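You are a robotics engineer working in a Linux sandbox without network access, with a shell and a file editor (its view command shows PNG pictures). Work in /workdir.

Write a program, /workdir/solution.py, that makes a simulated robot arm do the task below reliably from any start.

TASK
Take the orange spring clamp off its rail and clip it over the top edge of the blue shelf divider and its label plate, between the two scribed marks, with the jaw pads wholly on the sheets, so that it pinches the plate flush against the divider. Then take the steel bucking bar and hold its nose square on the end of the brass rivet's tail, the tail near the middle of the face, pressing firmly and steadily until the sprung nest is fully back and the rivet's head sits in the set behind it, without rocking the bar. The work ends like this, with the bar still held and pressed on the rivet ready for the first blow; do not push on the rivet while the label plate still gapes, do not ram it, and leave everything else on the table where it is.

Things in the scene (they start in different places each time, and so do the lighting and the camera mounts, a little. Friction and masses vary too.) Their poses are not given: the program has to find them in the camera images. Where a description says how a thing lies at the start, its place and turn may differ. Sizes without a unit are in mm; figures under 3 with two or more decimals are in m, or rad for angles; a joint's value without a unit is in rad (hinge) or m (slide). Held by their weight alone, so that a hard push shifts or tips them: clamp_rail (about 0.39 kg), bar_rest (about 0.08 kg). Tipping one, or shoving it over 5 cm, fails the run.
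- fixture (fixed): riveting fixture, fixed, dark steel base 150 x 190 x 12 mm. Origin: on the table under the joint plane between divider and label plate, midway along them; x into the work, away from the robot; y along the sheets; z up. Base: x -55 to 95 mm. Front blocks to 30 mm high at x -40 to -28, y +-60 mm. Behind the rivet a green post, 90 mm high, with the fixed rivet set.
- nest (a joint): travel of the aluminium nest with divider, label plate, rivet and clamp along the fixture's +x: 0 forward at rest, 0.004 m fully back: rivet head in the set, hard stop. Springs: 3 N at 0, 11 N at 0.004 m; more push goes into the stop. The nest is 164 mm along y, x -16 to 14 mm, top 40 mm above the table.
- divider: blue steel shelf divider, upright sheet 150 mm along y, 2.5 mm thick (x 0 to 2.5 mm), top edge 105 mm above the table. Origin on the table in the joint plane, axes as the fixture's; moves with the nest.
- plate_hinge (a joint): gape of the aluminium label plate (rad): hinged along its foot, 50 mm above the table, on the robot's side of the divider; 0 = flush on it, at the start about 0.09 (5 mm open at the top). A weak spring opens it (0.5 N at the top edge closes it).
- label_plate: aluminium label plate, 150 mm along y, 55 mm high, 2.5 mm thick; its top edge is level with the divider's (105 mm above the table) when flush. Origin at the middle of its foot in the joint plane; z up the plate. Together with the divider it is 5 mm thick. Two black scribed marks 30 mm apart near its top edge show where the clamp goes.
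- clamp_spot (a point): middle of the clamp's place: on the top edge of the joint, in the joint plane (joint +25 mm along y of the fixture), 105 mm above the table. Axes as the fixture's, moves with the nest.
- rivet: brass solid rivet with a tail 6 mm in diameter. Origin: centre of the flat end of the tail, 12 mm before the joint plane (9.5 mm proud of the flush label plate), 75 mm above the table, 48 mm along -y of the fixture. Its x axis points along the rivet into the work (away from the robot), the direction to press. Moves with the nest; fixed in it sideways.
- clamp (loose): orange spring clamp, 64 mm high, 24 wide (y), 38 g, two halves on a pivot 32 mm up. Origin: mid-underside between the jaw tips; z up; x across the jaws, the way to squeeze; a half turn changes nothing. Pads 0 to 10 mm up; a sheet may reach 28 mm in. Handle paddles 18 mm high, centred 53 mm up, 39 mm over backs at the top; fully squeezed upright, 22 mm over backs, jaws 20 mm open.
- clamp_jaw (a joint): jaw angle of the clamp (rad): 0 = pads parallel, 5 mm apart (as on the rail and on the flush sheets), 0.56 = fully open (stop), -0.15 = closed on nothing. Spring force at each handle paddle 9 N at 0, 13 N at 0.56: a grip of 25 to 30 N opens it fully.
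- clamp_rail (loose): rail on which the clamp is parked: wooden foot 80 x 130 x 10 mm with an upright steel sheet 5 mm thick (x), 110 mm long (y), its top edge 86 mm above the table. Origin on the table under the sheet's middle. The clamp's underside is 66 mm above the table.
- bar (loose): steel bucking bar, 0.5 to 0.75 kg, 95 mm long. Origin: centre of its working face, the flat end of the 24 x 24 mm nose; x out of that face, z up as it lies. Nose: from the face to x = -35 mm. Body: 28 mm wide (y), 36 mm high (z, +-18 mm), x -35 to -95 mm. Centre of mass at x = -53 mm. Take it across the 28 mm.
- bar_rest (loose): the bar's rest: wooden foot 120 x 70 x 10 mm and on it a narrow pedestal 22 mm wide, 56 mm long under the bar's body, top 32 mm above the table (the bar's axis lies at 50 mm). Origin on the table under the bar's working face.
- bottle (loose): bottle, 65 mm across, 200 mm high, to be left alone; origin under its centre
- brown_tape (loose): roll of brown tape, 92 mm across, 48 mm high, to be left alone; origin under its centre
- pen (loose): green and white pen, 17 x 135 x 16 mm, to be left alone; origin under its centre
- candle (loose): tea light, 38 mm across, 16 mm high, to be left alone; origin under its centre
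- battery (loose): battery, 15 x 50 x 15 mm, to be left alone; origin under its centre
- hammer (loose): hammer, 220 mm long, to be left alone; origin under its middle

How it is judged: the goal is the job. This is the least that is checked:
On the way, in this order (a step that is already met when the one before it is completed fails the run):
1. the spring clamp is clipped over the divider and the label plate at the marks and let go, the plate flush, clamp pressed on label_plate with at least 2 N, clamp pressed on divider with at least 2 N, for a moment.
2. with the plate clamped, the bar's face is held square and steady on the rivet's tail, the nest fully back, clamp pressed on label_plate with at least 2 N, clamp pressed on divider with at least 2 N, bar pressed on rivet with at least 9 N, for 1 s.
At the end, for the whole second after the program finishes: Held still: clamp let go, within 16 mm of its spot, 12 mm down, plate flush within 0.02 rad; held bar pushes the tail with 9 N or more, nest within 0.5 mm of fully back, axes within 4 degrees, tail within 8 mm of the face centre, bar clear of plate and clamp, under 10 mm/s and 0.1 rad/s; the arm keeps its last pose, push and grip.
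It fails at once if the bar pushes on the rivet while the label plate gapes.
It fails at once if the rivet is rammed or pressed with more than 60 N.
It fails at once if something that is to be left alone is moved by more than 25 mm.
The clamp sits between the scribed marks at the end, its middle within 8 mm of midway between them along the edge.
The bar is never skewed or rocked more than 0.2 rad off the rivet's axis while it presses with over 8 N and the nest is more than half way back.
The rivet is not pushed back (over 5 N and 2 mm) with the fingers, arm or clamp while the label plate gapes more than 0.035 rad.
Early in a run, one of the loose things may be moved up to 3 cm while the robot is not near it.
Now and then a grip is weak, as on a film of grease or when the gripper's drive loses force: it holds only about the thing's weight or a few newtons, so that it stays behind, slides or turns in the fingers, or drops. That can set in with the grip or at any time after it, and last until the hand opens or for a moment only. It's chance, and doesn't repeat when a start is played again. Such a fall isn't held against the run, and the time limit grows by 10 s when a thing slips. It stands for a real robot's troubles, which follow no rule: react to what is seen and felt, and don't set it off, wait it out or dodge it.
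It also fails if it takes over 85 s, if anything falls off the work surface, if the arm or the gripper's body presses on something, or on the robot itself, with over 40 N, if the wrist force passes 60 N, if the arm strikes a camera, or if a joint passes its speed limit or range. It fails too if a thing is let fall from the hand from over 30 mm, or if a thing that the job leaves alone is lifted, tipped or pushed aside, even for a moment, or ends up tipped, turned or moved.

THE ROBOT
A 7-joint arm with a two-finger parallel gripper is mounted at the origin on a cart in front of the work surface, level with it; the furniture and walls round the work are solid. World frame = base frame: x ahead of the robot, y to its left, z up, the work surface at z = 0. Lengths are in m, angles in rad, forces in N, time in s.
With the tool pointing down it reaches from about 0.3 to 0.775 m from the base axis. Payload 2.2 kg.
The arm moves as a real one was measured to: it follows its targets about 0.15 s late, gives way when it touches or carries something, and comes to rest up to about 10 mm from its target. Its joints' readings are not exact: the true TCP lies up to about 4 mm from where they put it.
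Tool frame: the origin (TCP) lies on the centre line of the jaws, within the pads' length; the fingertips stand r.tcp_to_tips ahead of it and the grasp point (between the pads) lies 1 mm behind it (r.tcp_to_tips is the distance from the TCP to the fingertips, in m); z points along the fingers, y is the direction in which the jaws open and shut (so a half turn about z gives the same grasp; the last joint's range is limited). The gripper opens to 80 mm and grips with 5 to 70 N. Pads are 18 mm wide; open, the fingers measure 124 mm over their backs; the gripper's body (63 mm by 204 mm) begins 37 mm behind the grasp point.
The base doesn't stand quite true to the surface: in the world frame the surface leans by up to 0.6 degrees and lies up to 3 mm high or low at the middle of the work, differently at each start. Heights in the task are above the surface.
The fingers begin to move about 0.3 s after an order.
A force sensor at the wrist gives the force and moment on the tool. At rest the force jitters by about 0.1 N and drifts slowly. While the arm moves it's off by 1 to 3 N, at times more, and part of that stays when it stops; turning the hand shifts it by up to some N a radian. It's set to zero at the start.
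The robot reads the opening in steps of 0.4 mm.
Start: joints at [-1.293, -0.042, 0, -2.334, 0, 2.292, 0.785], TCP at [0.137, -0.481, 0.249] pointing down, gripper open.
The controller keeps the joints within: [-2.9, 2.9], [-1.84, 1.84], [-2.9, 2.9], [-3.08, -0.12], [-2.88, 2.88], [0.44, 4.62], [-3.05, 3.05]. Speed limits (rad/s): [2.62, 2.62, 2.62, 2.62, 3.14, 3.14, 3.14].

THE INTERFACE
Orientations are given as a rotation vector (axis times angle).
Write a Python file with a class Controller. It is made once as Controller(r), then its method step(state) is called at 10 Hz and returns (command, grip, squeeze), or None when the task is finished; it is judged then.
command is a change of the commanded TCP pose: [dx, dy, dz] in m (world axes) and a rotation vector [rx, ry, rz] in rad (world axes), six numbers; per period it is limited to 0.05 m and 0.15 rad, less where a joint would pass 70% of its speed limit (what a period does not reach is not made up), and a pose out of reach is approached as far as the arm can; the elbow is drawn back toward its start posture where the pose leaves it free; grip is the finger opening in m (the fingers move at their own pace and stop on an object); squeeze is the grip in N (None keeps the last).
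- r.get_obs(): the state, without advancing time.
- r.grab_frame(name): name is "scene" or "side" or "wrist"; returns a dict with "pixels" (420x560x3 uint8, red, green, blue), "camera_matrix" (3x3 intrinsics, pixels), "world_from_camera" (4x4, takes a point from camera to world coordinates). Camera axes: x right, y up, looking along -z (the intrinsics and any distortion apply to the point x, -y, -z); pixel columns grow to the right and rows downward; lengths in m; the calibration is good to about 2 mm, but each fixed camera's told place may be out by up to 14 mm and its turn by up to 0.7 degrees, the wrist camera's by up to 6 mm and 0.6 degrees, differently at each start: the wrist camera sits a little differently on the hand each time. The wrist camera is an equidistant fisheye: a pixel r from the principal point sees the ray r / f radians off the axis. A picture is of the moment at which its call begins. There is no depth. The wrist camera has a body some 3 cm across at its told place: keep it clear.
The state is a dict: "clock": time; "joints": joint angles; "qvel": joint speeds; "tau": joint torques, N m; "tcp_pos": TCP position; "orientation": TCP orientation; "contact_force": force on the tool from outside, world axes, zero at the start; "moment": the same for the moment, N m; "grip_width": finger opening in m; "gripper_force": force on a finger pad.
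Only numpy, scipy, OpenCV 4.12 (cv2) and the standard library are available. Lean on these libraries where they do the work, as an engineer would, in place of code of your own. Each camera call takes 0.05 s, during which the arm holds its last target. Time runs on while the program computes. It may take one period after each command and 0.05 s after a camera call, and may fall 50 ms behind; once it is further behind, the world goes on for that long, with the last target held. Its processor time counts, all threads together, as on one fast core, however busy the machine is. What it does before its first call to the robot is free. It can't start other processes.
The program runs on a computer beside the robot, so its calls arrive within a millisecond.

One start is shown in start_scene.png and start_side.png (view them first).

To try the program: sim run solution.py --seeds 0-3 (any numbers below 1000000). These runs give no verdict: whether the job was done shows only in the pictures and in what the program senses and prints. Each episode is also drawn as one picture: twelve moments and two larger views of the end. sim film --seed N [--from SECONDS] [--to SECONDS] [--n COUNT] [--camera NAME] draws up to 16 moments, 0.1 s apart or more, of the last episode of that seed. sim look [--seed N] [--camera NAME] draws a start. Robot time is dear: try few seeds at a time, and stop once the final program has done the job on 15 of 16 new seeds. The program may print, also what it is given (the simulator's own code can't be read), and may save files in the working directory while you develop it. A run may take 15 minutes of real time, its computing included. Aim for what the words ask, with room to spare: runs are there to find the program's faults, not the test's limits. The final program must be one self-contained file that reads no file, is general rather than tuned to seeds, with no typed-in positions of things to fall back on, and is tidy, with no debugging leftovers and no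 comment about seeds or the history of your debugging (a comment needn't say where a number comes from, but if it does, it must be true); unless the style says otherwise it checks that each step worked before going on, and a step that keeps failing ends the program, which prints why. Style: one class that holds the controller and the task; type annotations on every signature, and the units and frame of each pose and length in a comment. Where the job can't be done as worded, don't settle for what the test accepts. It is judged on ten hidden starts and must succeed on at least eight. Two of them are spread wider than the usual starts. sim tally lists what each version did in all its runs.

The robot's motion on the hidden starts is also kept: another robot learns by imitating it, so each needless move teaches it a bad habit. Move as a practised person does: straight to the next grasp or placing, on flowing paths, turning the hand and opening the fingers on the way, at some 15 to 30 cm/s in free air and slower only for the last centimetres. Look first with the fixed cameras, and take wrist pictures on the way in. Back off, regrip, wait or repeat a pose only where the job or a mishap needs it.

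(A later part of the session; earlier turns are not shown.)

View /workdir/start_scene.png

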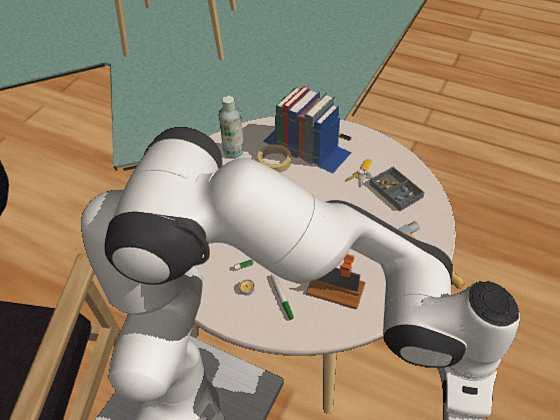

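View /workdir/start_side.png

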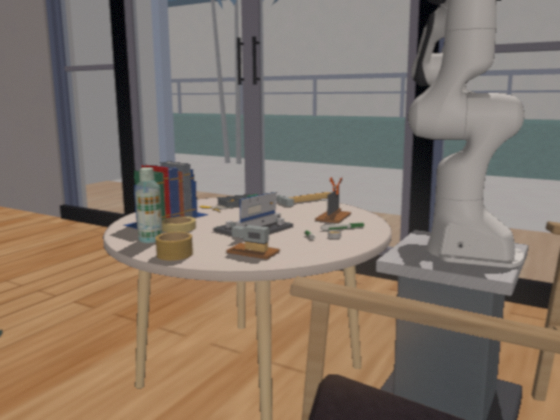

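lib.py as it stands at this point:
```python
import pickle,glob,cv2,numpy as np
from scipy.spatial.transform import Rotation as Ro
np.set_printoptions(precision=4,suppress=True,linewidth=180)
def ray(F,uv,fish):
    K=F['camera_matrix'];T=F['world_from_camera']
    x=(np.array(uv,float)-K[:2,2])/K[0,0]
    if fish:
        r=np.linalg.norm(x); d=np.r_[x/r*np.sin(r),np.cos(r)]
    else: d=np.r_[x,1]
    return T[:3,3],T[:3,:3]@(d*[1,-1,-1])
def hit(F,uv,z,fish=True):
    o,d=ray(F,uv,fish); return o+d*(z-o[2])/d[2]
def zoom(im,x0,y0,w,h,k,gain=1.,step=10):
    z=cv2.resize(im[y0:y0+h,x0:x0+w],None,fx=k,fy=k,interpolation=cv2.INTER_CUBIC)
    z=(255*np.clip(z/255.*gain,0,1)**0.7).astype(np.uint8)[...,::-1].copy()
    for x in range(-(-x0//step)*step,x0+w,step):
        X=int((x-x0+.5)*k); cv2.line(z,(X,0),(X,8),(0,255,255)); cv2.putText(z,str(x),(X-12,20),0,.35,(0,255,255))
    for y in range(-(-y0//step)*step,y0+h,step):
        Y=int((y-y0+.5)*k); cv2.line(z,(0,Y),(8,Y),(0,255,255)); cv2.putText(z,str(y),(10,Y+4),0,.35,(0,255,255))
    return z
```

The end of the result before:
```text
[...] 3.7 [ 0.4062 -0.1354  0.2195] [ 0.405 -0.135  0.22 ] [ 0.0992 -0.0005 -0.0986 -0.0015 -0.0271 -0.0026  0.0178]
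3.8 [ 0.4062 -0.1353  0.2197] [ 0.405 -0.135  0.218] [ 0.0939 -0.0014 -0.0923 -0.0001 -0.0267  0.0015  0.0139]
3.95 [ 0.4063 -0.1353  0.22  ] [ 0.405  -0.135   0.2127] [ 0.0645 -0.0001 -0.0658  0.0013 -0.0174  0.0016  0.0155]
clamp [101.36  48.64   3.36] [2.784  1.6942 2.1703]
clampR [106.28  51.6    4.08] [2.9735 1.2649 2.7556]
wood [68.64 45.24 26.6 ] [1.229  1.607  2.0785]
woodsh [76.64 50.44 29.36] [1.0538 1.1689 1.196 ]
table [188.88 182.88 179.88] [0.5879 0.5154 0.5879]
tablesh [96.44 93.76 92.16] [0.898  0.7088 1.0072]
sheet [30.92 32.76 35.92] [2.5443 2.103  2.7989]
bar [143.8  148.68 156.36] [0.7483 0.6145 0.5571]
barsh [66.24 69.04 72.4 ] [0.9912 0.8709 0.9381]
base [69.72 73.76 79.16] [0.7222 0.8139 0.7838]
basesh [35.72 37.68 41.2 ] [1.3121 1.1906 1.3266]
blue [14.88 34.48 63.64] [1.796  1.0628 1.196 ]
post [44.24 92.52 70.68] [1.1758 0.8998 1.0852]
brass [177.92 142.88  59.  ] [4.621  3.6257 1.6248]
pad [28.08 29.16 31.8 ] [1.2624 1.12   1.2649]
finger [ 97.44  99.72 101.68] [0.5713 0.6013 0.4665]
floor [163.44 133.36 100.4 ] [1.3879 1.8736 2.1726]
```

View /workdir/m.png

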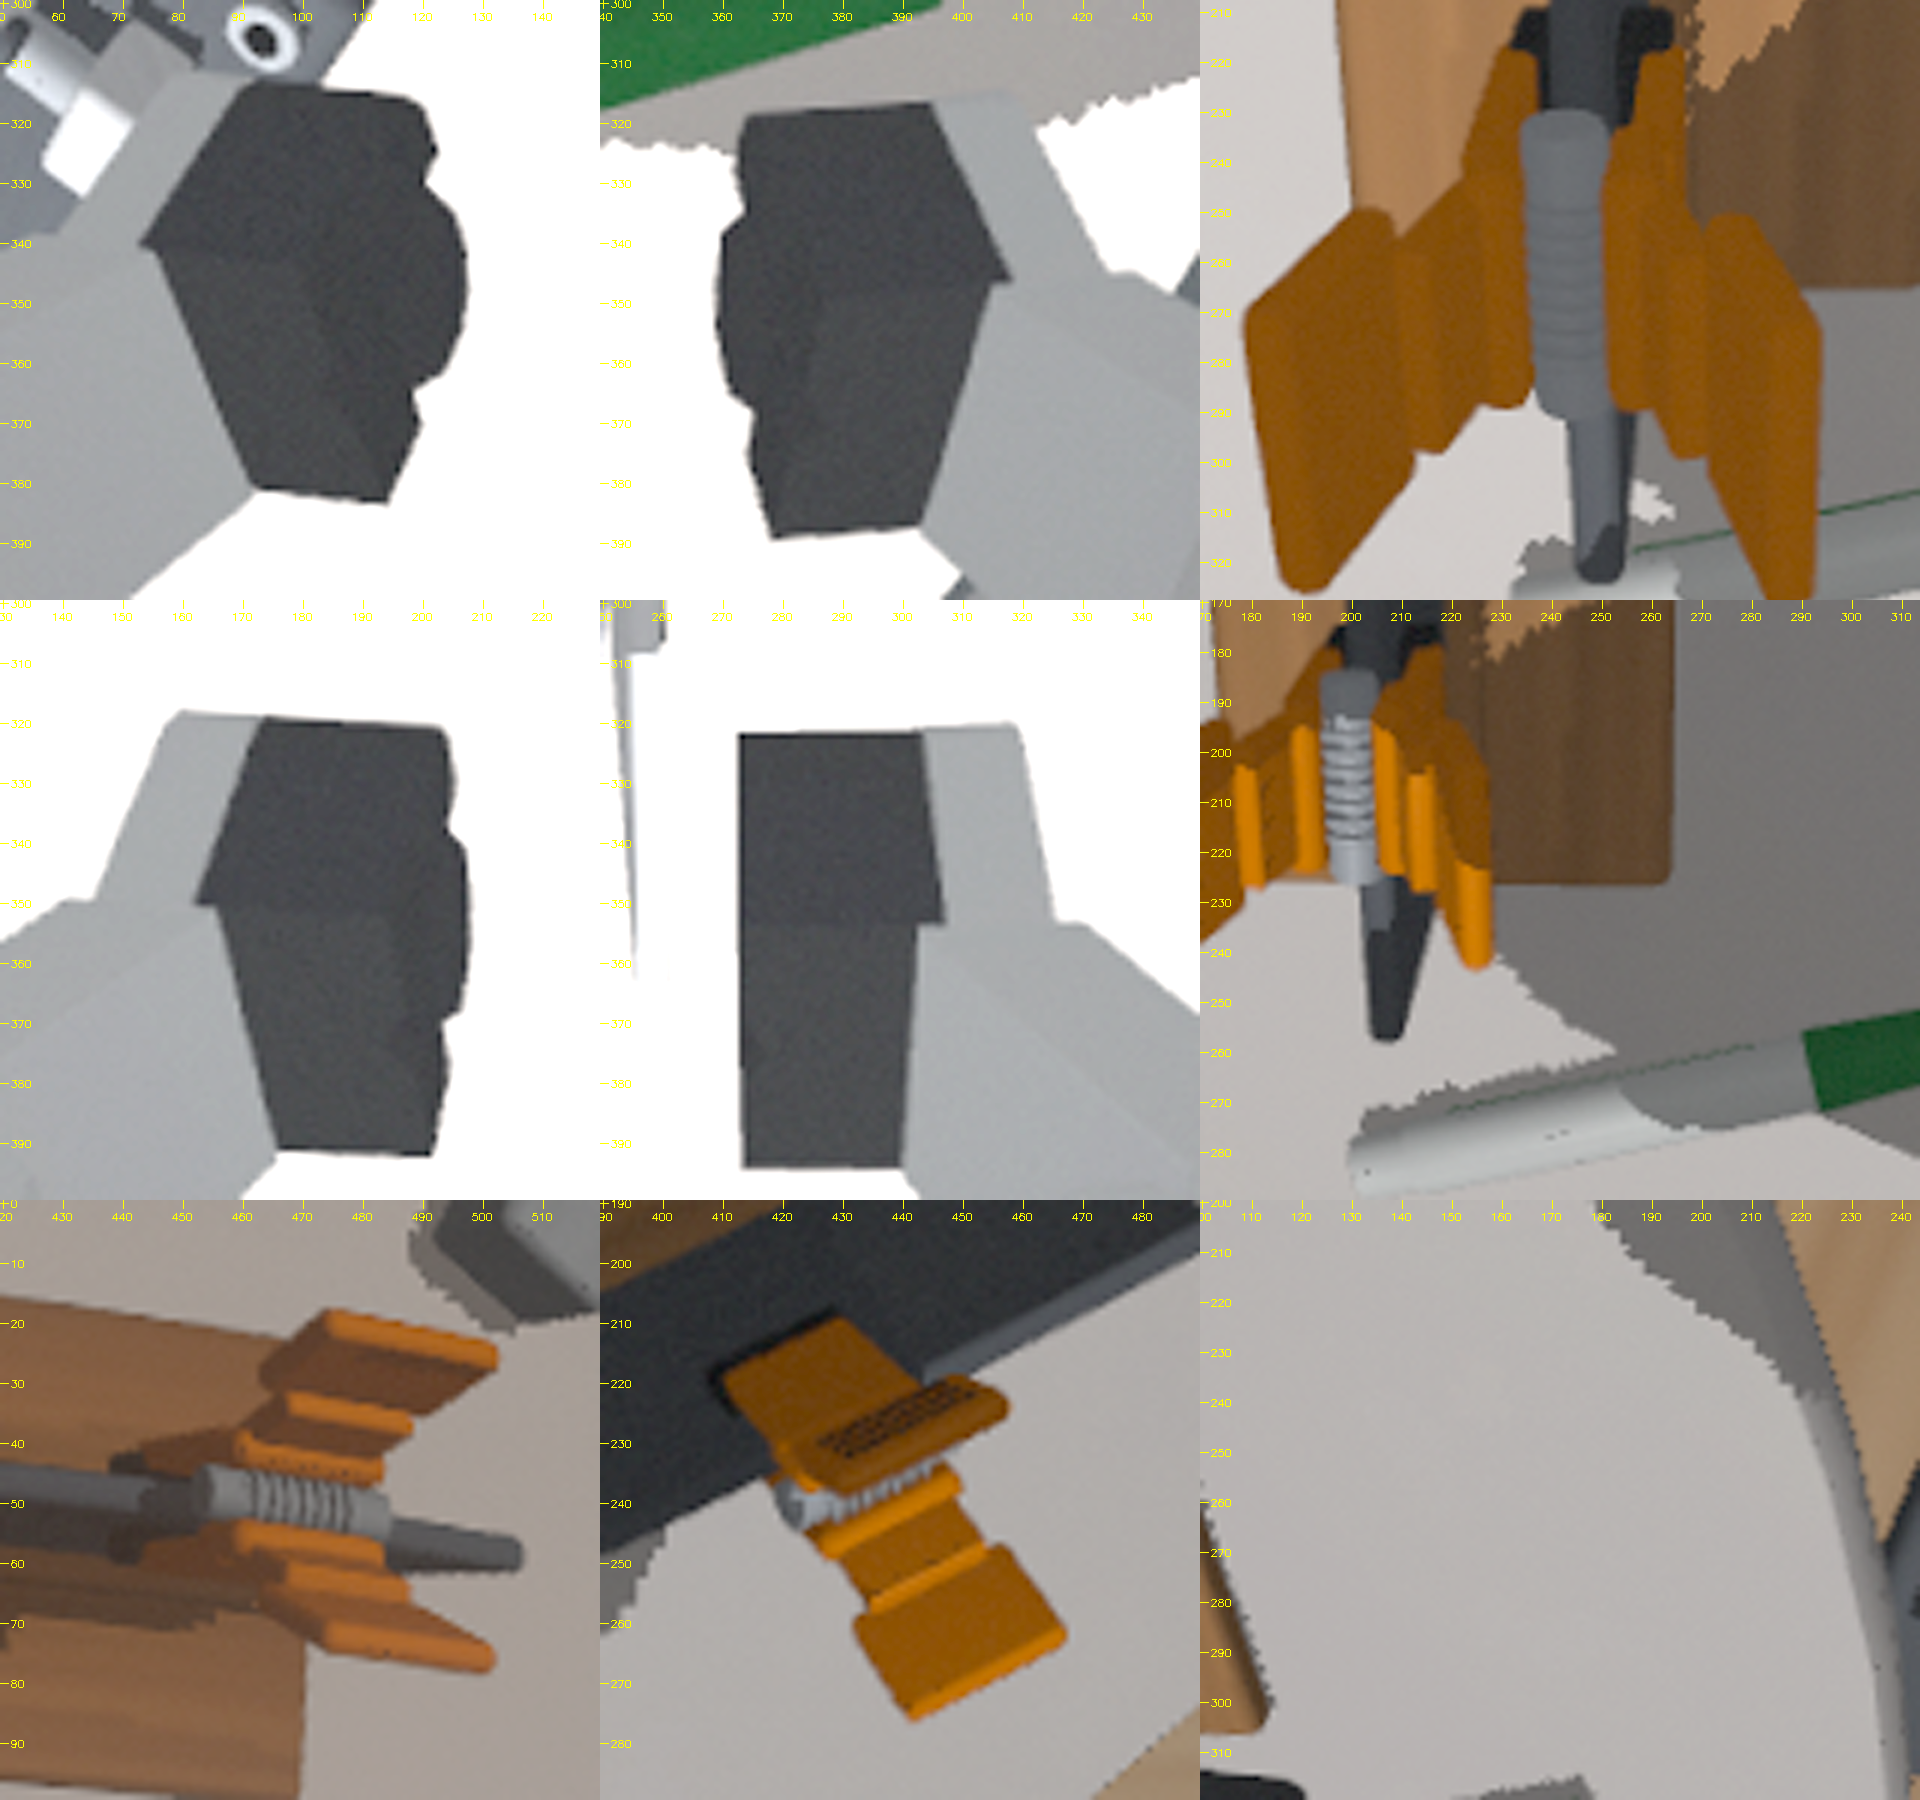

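```bash
cd /workdir; python3 - <<'E'
s=open('ex2.py').read()
s=s[:s.index("        y=0.48")]+'''        def T(y,p): return Ro.from_rotvec([0,0,y])*Ro.from_rotvec([0,p,0])*Ro.from_rotvec([np.pi,0,0])
        s.w=0.08
        yield from s.go([.405,-.135,.19],D(-1.1),2.0,4)
        s.w=0.06
        yield from s.go([.39,-.14,.18],T(0.48,0.3),1.6,4)
        s.w=0.04
        yield from s.go([.405,-.135,.16],T(2.05,0.3),1.6,4)
        s.w=0.01
        yield from s.go([.547,.098,.18],T(1.38,0),1.6,4)
        s.w=0.0
        yield from s.go([.56,.07,.19],T(0,0.2),1.6,4)
        s.w=0.08
        yield from s.go([.53,.06,.19],T(-0.19,-0.75),1.2,4)
        yield from s.go([.43,.29,.14],T(-0.34,0),1.6,4)
        yield from s.go([.44,.29,.12],T(1.2,0.3),1.6,4)
        pickle.dump((s.log,s.fr),open(f'd/ex3.pkl','wb'))
'''
open('ex3.py','w').write(s)
E
sim run ex3.py --seeds 0;python3 -c "
from lib import *
log,fr=pickle.load(open('d/ex3.pkl','rb'))
I=[f[2]['pixels'] for f in fr if f[0]=='wrist' and np.abs(f[1]['qvel']).max()<0.35]
print(len(I))
I=[fr[i][2]['pixels'] for i in (8,13,18,23,28,32,37,42,10)]
cv2.imwrite('m.png',np.vstack([np.hstack(I[i:i+3]) for i in (0,3,6)])[...,::-1])"
```

View /workdir/m.png

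```text
seed 0: ran (19.45 s)
  peaks (forces smoothed over 0.04 s; joint_speed as a share of its limit): {'wrist_N': 2.42, 'joint_speed': 0.69}
  printed:
    8 [-0.7042 -0.157   0.3878 -2.6287  0.1043  2.467   1.4774]
    13 [-0.4655 -0.0516  0.1858 -2.5239 -0.2286  2.2654  0.2146]
    18 [-0.3979 -0.063   0.0655 -2.7125 -0.6294  2.7797 -0.999 ]
    23 [-0.0355  0.2148  0.2098 -2.2105 -0.093   2.4407 -0.3842]
    28 [ 0.1266  0.3065 -0.0121 -1.9949  0.0216  2.1176  0.8662]
    32 [ 0.4195  0.1255 -0.4209 -2.4277 -1.346   3.0471  2.2894]
    37 [ 0.4606  0.2429  0.1059 -2.2669  0.0629  2.4533  1.6328]
    42 [ 0.5189  0.4133  0.1222 -2.0314 -0.2722  2.1163  0.4112]
seed 0 drawn, picture: /workdir/pics/film_4_0.png
1 run
16
```

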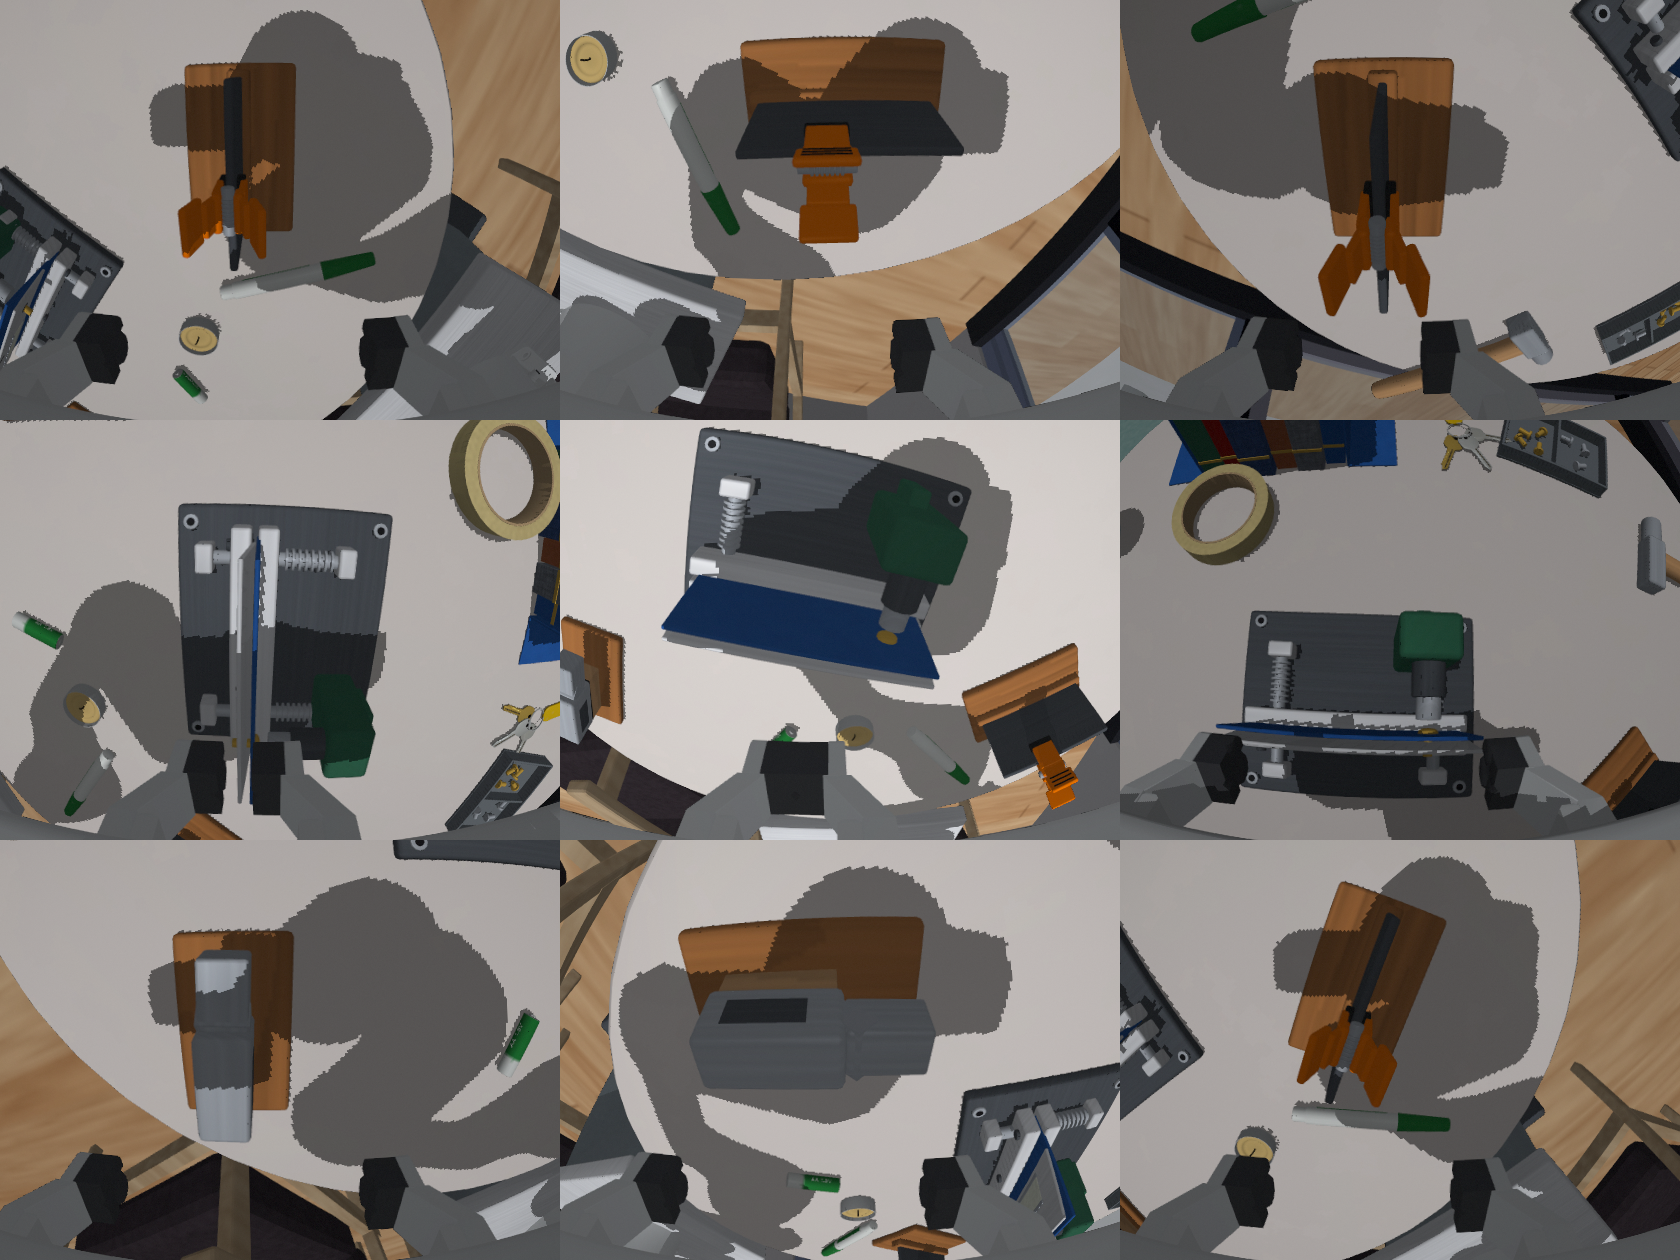

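```bash
cd /workdir; cat > vis.py <<'E'
from lib import *
from types import SimpleNamespace as NS
from scipy.optimize import least_squares
cv2.setNumThreads(1)
# key weights on log RGB, least contrast
MAT={'orange':([1,0,-1],.4),'wood':([1,0,-1],.4),'blue':([-1,0,1],.4),'green':([-1,1,0],.3),'brass':([1,0,-1],.4),'steel':([-1,0,1],.10),'alu':([.33,.33,.33],.4),'pad':([-.33,-.33,-.33],.4),'other':([0,0,0],1)}
MI={k:i for i,k in enumerate(MAT)}; KW=np.array([v[0] for v in MAT.values()],np.float32); KC=np.array([v[1] for v in MAT.values()],np.float32)
def se3(x):
    T=np.eye(4);T[:3,:3]=Ro.from_rotvec(x[3:6]).as_matrix();T[:3,3]=x[:3];return T
def ap(T,P): return P@T[:3,:3].T+T[:3,3]
def mkview(F,fish=True):
    im=F['pixels'].astype(np.float32)
    return NS(rgb=im,log=np.log(cv2.GaussianBlur(im,(3,3),0)+4),T=F['world_from_camera']@np.diag([1,-1,-1,1]),f=F['camera_matrix'][0,0],c=F['camera_matrix'][:2,2],fish=fish,free=np.ones((420,560),np.uint8))
def proj(v,X):
    r=np.hypot(X[...,0],X[...,1])+1e-9
    k=np.arctan2(r,X[...,2])/r if v.fish else 1/np.maximum(X[...,2],1e-3)
    return (X[...,:2]*(v.f*k)[...,None]+v.c).astype(np.float32)
EDG=[(a,(a+1)%3,(a+2)%3,s,t) for a in range(3) for s in(-1,1) for t in(-1,1)]
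def model(parts,counts=None,sp=3.):
    C=np.array([p[1] for p in parts],float)/1e3;H=np.array([p[2] for p in parts],float)/2e3;r=np.array([p[3] for p in parts],float)/1e3
    R=Ro.from_rotvec(np.outer([p[4] for p in parts],[0,1,0])).as_matrix();mat=np.array([MI[p[0]] for p in parts])
    if counts is None:
        own=[];U=[];E=[]
        for i in range(len(parts)):
            for a,b,c,s,t in EDG:
                n=int(min(2e3*(H[i,a]-r[i])/sp+.5,30))
                if n<1: continue
                u=np.zeros((n,3));u[:,a]=(np.arange(n)+.5)/n*2-1;u[:,b]=s;u[:,c]=t
                e=np.zeros((n,3,3));e[:,0,a]=1;e[:,1,b]=s;e[:,2,c]=t
                own+=[i]*n;U.append(u);E.append(e)
        counts=(np.array(own),np.vstack(U),np.vstack(E))
    own,U,E=counts
    P=C[own]+np.einsum('nij,nj->ni',R[own],U*(H-r[:,None])[own]);E=np.einsum('nij,nkj->nki',R[own],E)
    return NS(C=C,H=H,r=r,R=R,mat=mat,own=own,P=P,t=E[:,0],n1=E[:,1],n2=E[:,2],counts=counts)
def contour(m,c,idx):
    d=m.P[idx]-c; n=np.cross(m.t[idx],d); n/=np.linalg.norm(n,axis=1,keepdims=True)+1e-12
    n*=np.sign(np.sum(n*(m.n1[idx]+m.n2[idx]),1))[:,None]
    return m.P[idx]+n*m.r[m.own[idx],None],n
def outline(m,c):
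    d=m.P-c
    steep=np.linalg.norm(np.cross(m.t,d),axis=1)>.25*np.linalg.norm(d,axis=1)
    idx=np.flatnonzero((np.sum(d*m.n1,1)*np.sum(d*m.n2,1)<0)&(m.mat[m.own]!=MI['other'])&steep)
    P,n=contour(m,c,idx); L=np.linalg.norm(P-c,axis=1)[:,None]
    o=np.einsum('bji,bj->bi',m.R,c-m.C)
    def cast(Q):
        D=np.einsum('bji,nj->nbi',m.R,Q-c)+1e-12
        a=(-m.H-o)/D;b=(m.H-o)/D
        t0=np.minimum(a,b).max(2);t1=np.maximum(a,b).min(2)
        t=np.where((t0<t1)&(t0>0),t0,np.inf);t[np.arange(len(Q)),m.own[idx]]=np.inf
        return t.min(1),m.mat[t.argmin(1)]
    to,mo=cast(P+n*L*.006);ti,_=cast(P-n*L*.006)
    mt=m.mat[m.own[idx]]
    ok=(to>1)&(ti>.99)&~(np.isfinite(to)&(mo==mt))&((mt!=MI['alu'])|(np.isfinite(to)&(mo==MI['steel'])))
    ok&=~((mt==MI['steel'])&np.isfinite(to)&(mo==MI['other']))
    return idx[ok],P[ok],n[ok],mt[ok]
def profile(v,CT,P,n,mt,reach):
    X=ap(CT,P);N=n@CT[:3,:3].T;px=np.linalg.norm(X,axis=1)/v.f
    s=np.arange(-reach-3,reach+4)
    u0=proj(v,X);du=proj(v,X+N*px[:,None])-u0
    uv=u0[:,None]+du[:,None]*s[None,:,None].astype(np.float32)
    rgb=cv2.remap(v.rgb,uv,None,cv2.INTER_LINEAR);key=np.einsum('nsc,nc->ns',cv2.remap(v.log,uv,None,cv2.INTER_LINEAR),KW[mt])
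    free=cv2.remap(v.free,uv,None,cv2.INTER_NEAREST)>0
    g=np.linalg.norm(rgb[:,2:]-rgb[:,:-2],axis=2)
    gate=np.clip((key[:,:-4]-key[:,4:])/KC[mt,None],0,1)*(free[:,:-4]&free[:,4:])
    fine=np.clip((key[:,1:-3]-key[:,3:-1])/KC[mt,None]*1.5,0,1)
    g=g[:,1:-1]
    S=gate*fine*g/(g+15)
    peak=(g[:,1:-1]>=g[:,:-2])&(g[:,1:-1]>g[:,2:])
    sub=.5*(g[:,:-2]-g[:,2:])/np.minimum(g[:,:-2]-2*g[:,1:-1]+g[:,2:],-1e-6)
    return S[:,1:-1]*peak,s[3:-3]+sub*peak,px,free[:,reach+1:reach+6].all(1),uv[:,reach+3],du
def match(v,CT,P,n,mt,reach):
    S,off,px,seen,u0,du=profile(v,CT,P,n,mt,reach)
    k=(S*np.exp(-.5*(off/reach)**2)).argmax(1);i=np.arange(len(k))
    return off[i,k],S[i,k]*seen,px,u0,du
def draw(im,u0,du,off,w,k=2):
    for a,b,o,ww in zip(u0,du,off,w):
        p=((a+.5)*k).astype(int)
        if abs(p).max()>5000: continue
        cv2.circle(im,tuple(p.tolist()),1,(0,255,0) if ww>.15 else (0,0,255),-1)
        if ww>.15: cv2.line(im,tuple(p.tolist()),tuple(((a+b*o+.5)*k).astype(int).tolist()),(0,255,255))
E
cat > ba.py <<'E'
from vis import *
import sys,json,os
S0=dict(rb=2.,rn=1.5,px=68.,pw=36.,pl=44.,rp=3.,nz=40.,bw=18.,rw=2.,restx=-50.,rbar=3.,rnose=2.,rs=1.,gape=.09,
 padx=15.,padz=52.5,padh=18.,padt=4.,padw=24.,pada=.28,rc=1.5,jx=7.,jz=19.,jh=34.,jt=4.,jw=20.,ja=0.,lx=9.,lz=41.,lh=12.,lt=4.,lw=20.,la=.5,
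 fa=8.75,fy0=0.3,fy1=9.,fz1=-9.,fy2=7.8,fz2=-9.,fy3=9.,fy4=7.8)
def fixture(s):
    g=s['gape']
    return [('steel',(20,0,6),(150,190,12),s['rb'],0),('alu',(-10,0,27),(12,164,26),s['rn'],0),('alu',(8.5,0,27),(11,164,26),s['rn'],0),
     ('blue',(1.25,0,70),(2.5,150,70),s['rs'],0),('other',(-1.25-27.5*np.sin(g),0,50+27.5*np.cos(g)),(2.5,150,55),1,-g),
     ('green',(s['px'],-48,51),(s['pw'],s['pl'],78),s['rp'],0),('other',(30,-48,75),(46,24,24),5,0),('other',(25,60,22),(76,16,18),2,0),('other',(25,-60,22),(76,16,18),2,0),
     ('alu',(-34,60,21),(12,s['bw'],18),s['rn'],0),('alu',(-34,-60,21),(12,s['bw'],18),s['rn'],0),('other',(-22,60,22),(12,8,8),2,0),('other',(-22,-60,22),(12,8,8),2,0),('other',(-6,-48,75),(12,6,6),2,0)]
def clamp(s):
    o=[('other',(0,0,32),(7,26,7),2,0)]
    for k in(-1,1):
        o+=[('orange',(k*s['padx'],0,s['padz']),(s['padt'],s['padw'],s['padh']),s['rc'],k*s['pada']),('orange',(k*s['jx'],0,s['jz']),(s['jt'],s['jw'],s['jh']),s['rc'],k*s['ja']),('orange',(k*s['lx'],0,s['lz']),(s['lt'],s['lw'],s['lh']),s['rc'],k*s['la']),('other',(k*4.5,0,5),(4,22,10),1,0)]
    return o
def rail(s):
    return [('wood',(0,0,5),(80,130,10),s['rw'],0),('steel',(0,0,48),(5,110,76),s['rs'],0)]+[(m,(c[0],c[1]+s['cy'],c[2]+66),h,r,a) for m,c,h,r,a in clamp(s)]
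def rest(s):
    return [('wood',(s['restx'],0,5),(120,70,10),s['rw'],0),('wood',(-65,0,21),(56,22,22),1,0),('steel',(-17.5,0,50),(35,24,24),s['rnose'],0),('steel',(-65,0,50),(60,28,36),s['rbar'],0)]
def fingers(s,w,cam):
    a=s['fa'];Q=[];
    seg=[((a,s['fy0']+1,8),(a,s['fy1']-1,8),(0,0,1)),((a,s['fy1'],7),(a,s['fy3'],s['fz1']+1),(0,1,0)),((a-2,s['fy2'],s['fz2']),(-a+1,s['fy4'],s['fz2']),(0,1,0)),((-a,1.5,s['fz2']),(-a,s['fy4']-1,s['fz2']),(-1,0,0))]
    P=[];N=[]
    for k in(-1,1):
        for A,B,o in seg:
            p=(np.linspace(A,B,8)/1e3+[0,w/2,0])*[1,k,1];n=np.cross(p[1]-p[0],p-cam);n/=np.linalg.norm(n,axis=1)[:,None];n*=np.sign(n@(np.array(o)*[1,k,1]))[:,None]
            P.append(p);N.append(n)
    return np.vstack(P),np.vstack(N)
def fk(q):
    T=np.eye(4)
    for (a,d,al),t in zip([(0,.333,0),(0,0,-1),(0,.316,1),(.0825,0,1),(-.0825,.384,-1),(0,0,1),(.088,0,1)],q):
        T=T@se3([a,0,0,al*np.pi/2,0,0])@se3([0,0,d,0,0,t])
    return T@se3([0,0,.107+.1034,0,0,-np.pi/4])
def tool(o): return se3(np.r_[o['tcp_pos'],o['orientation']])
def handmask(v,CT,w):
    v.free[392:]=0
    for k in(-1,1):
        for box in ([(x,y,z) for x in(-11,11) for y in(-2,16) for z in(-11,10)],[(x,y,z) for x in(-12,12) for y,z in((5,-9),(18,-9),(28,-30),(28,-45),(10,-45))]):
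            p=(np.array(box)/1e3+[0,w/2,0])*[1,k,1]
            cv2.fillConvexPoly(v.free,cv2.convexHull(proj(v,ap(CT,p)).astype(np.int32)),0)
if __name__=='__main__':
  fr=[]
  for f,ids in(('ex2',(7,8,10,11,12,13,17,18,20,21,23,28,29,31,32,34,38,39,41,42)),('ex3',(7,8,10,11,13,15,18,22,23,25,28,32,36,37,40,42))):
    F=pickle.load(open(f'd/{f}.pkl','rb'))[1]; fr+=[F[i] for i in ids]
  V=[mkview(f[2]) for f in fr]
  for v,f in zip(V,fr): v.tool=tool(f[1]);v.w=f[1]['grip_width'];v.q=f[1]['joints'];v.M=np.linalg.inv(v.tool)@v.T;v.all=v.free.copy()
  print((np.linalg.inv(fk(V[0].q))@V[0].tool))
  X=dict(S0,cy=12.)
  for n,val in dict(m=[0,0,0,0,0,0],fix=[542,73,0,0,0,-190],rail=[413,-147,0,0,0,480],rest=[478,272,0,0,0,-340],dq=[0]*7,k=[0,0,0,0]).items():
    for i,x in enumerate(val): X[f'{n}{i}']=float(x)
  if os.path.exists('ba.json'): X.update(json.load(open('ba.json')))
  vec=lambda X,n,k=6:np.array([X[f'{n}{i}'] for i in range(k)])/1e3
  OB=dict(fix=fixture,rail=rail,rest=rest)
  def cams(X):
    M=se3(vec(X,'m'));dq=vec(X,'dq',7)
    return [fk(v.q+dq)@np.linalg.inv(v.fk)@v.tool@v.M@M for v in V],M
  for v in V: v.fk=fk(v.q)
  def rays(v,uv,X):
    x=(uv-v.c-[X['k2'],X['k3']])/v.f;r=np.linalg.norm(x,axis=1)[:,None];th=r*(1+X['k0']/1e3+X['k1']/1e3*r*r);return np.c_[x/r*np.sin(th),np.cos(th)]
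  pose=[k for k in X if k[:-1] in('m','fix','rail','rest')]+['cy']
  for stage in sys.argv[1:]:
    reach,mode=stage.split(':');reach=int(reach)
    free=pose+(list(S0) if 's' in mode else [])+([f'dq{i}' for i in range(7)] if 'q' in mode else [])+([f'k{i}' for i in range(4)] if 'k' in mode else [])
    free=[k for k in free if k not in('gape','nz','fy0','fa','padw')]
    Ms={n:model(f(X)) for n,f in OB.items()};C,M=cams(X);obs=[];ims=[]
    for j,v in enumerate(V):
        im=cv2.resize((255*(v.rgb/255)**.7).astype(np.uint8)[...,::-1],None,fx=2,fy=2,interpolation=cv2.INTER_CUBIC)
        v.free=v.all.copy();CT=np.linalg.inv(v.M@M)
        P,n=fingers(X,v.w,(v.M@M)[:3,3]);off,w,px,u0,du=match(v,CT,P,n,np.full(len(P),MI['pad']),reach);draw(im,u0,du,off,w)
        ok=w>.15;obs.append((j,'f',ok,(u0+du*off[:,None])[ok]))
        handmask(v,CT,v.w)
        for nme,m in Ms.items():
            CT=np.linalg.inv(C[j])@se3(vec(X,nme));idx,P,n,mt=outline(m,np.linalg.inv(CT)[:3,3])
            off,w,px,u0,du=match(v,CT,P,n,mt,reach);ok=w>.15;draw(im,u0,du,off,w)
            if ok.sum()>30: obs.append((j,nme,idx[ok],(u0+du*off[:,None])[ok]))
        ims.append(im)
    def res(x,split=False):
        Y=dict(X,**dict(zip(free,x)));ms={n:model(f(Y),Ms[n].counts) for n,f in OB.items()};C,M=cams(Y);out=[]
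        for j,nme,idx,uv in obs:
            v=V[j]
            if nme=='f': T=v.M@M;P,n=fingers(Y,v.w,T[:3,3]);n=n[idx]
            else: T=np.linalg.inv(se3(vec(Y,nme)))@C[j];P,n=contour(ms[nme],T[:3,3],idx)
            d=rays(v,uv,Y)@T[:3,:3].T;P=P[idx] if nme=='f' else P;L=np.linalg.norm(P-T[:3,3],axis=1)
            out.append(v.f*(np.sum(n*d,1)-np.sum(n*(P-T[:3,3]),1)/L))
        if split: return out
        return np.concatenate(out+[[(Y[k]-S0[k])*(5 if k in('pada','ja','la') else .3) if k in S0 else (Y[k]*.5 if k[:2]=='dq' else 0) for k in free]])
    r=least_squares(res,[X[k] for k in free],loss='soft_l1',f_scale=max(.3,reach/10),max_nfev=8,diff_step=None,x_scale='jac');X.update(zip(free,r.x))
    o=res(r.x,True)
    print(stage,{n:round(float(np.median(np.abs(np.concatenate([a for a,b in zip(o,obs) if b[1]==n])))),3) for n in('f','fix','rail','rest')},flush=True)
  print({k:round(float(v),2) for k,v in X.items()});json.dump(X,open('ba.json','w'))
  for j,im in enumerate(ims): cv2.imwrite(f'd/o{j}.png',im)
E
cat > mont.py <<'E'
import sys,cv2,numpy as np
I=[cv2.imread(f'd/o{j}.png') for j in sys.argv[1:]]
I+=[I[0]*0]*(len(I)%2)
cv2.imwrite('m.png',np.vstack([np.hstack(I[i:i+2]) for i in range(0,len(I),2)]))
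E
export OMP_NUM_THREADS=1 OPENBLAS_NUM_THREADS=1; rm -f ba.json; time python3 ba.py 25:p 15:p 10:p 8:q; python3 mont.py 3 9 14 24
```

View /workdir/m.png

```text
[[ 1.     -0.     -0.     -0.    ]
 [ 0.      1.     -0.     -0.    ]
 [ 0.      0.      1.      0.0008]
 [ 0.      0.      0.      1.    ]]
25:p {'f': 2.958, 'fix': 1.225, 'rail': 1.645, 'rest': 2.29}
15:p {'f': 0.907, 'fix': 0.605, 'rail': 0.335, 'rest': 0.979}
10:p {'f': 0.956, 'fix': 0.54, 'rail': 0.296, 'rest': 0.569}
8:q {'f': 1.035, 'fix': 0.365, 'rail': 0.304, 'rest': 0.611}
{'rb': 2.0, 'rn': 1.5, 'px': 68.0, 'pw': 36.0, 'pl': 44.0, 'rp': 3.0, 'nz': 40.0, 'bw': 18.0, 'rw': 2.0, 'restx': -55.24, 'rbar': 3.0, 'rnose': 2.0, 'rs': 1.0, 'gape': 0.09, 'padx': 15.0, 'padz': 52.5, 'padh': 18.0, 'padt': 4.0, 'padw': 24.0, 'pada': 0.28, 'rc': 1.5, 'jx': 7.0, 'jz': 19.0, 'jh': 34.0, 'jt': 4.0, 'jw': 20.0, 'ja': 0.0, 'lx': 9.0, 'lz': 41.0, 'lh': 12.0, 'lt': 4.0, 'lw': 20.0, 'la': 0.5, 'fa': 8.75, 'fy0': 0.3, 'fy1': 9.0, 'fz1': -9.0, 'fy2': 7.8, 'fz2': -9.0, 'fy3': 9.0, 'fy4': 7.8, 'cy': 11.48, 'm0': -3.05, 'm1': -4.19, 'm2': 1.93, 'm3': 0.57, 'm4': 8.42, 'm5': 3.91, 'fix0': 544.5, 'fix1': 73.09, 'fix2': 2.17, 'fix3': 7.98, 'fix4': -2.29, 'fix5': -210.75, 'rail0': 419.0, 'rail1': -147.15, 'rail2': 0.84, 'rail3': 3.37, 'rail4': -1.87, 'rail5': 467.1, 'rest0': 493.66, 'rest1': 281.94, 'rest2': 3.97, 'rest3': -14.39, 'rest4': -0.74, 'rest5': -360.87, 'dq0': -0.0, 'dq1': 1.07, 'dq2': 3.99, 'dq3': -1.24, 'dq4': -1.06, 'dq5': 3.42, 'dq6': 7.39, 'k0': 0.0, 'k1': 0.0, 'k2': 0.0, 'k3': 0.0}

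real	1m34.213s
user	1m18.278s
sys	0m14.457s
```

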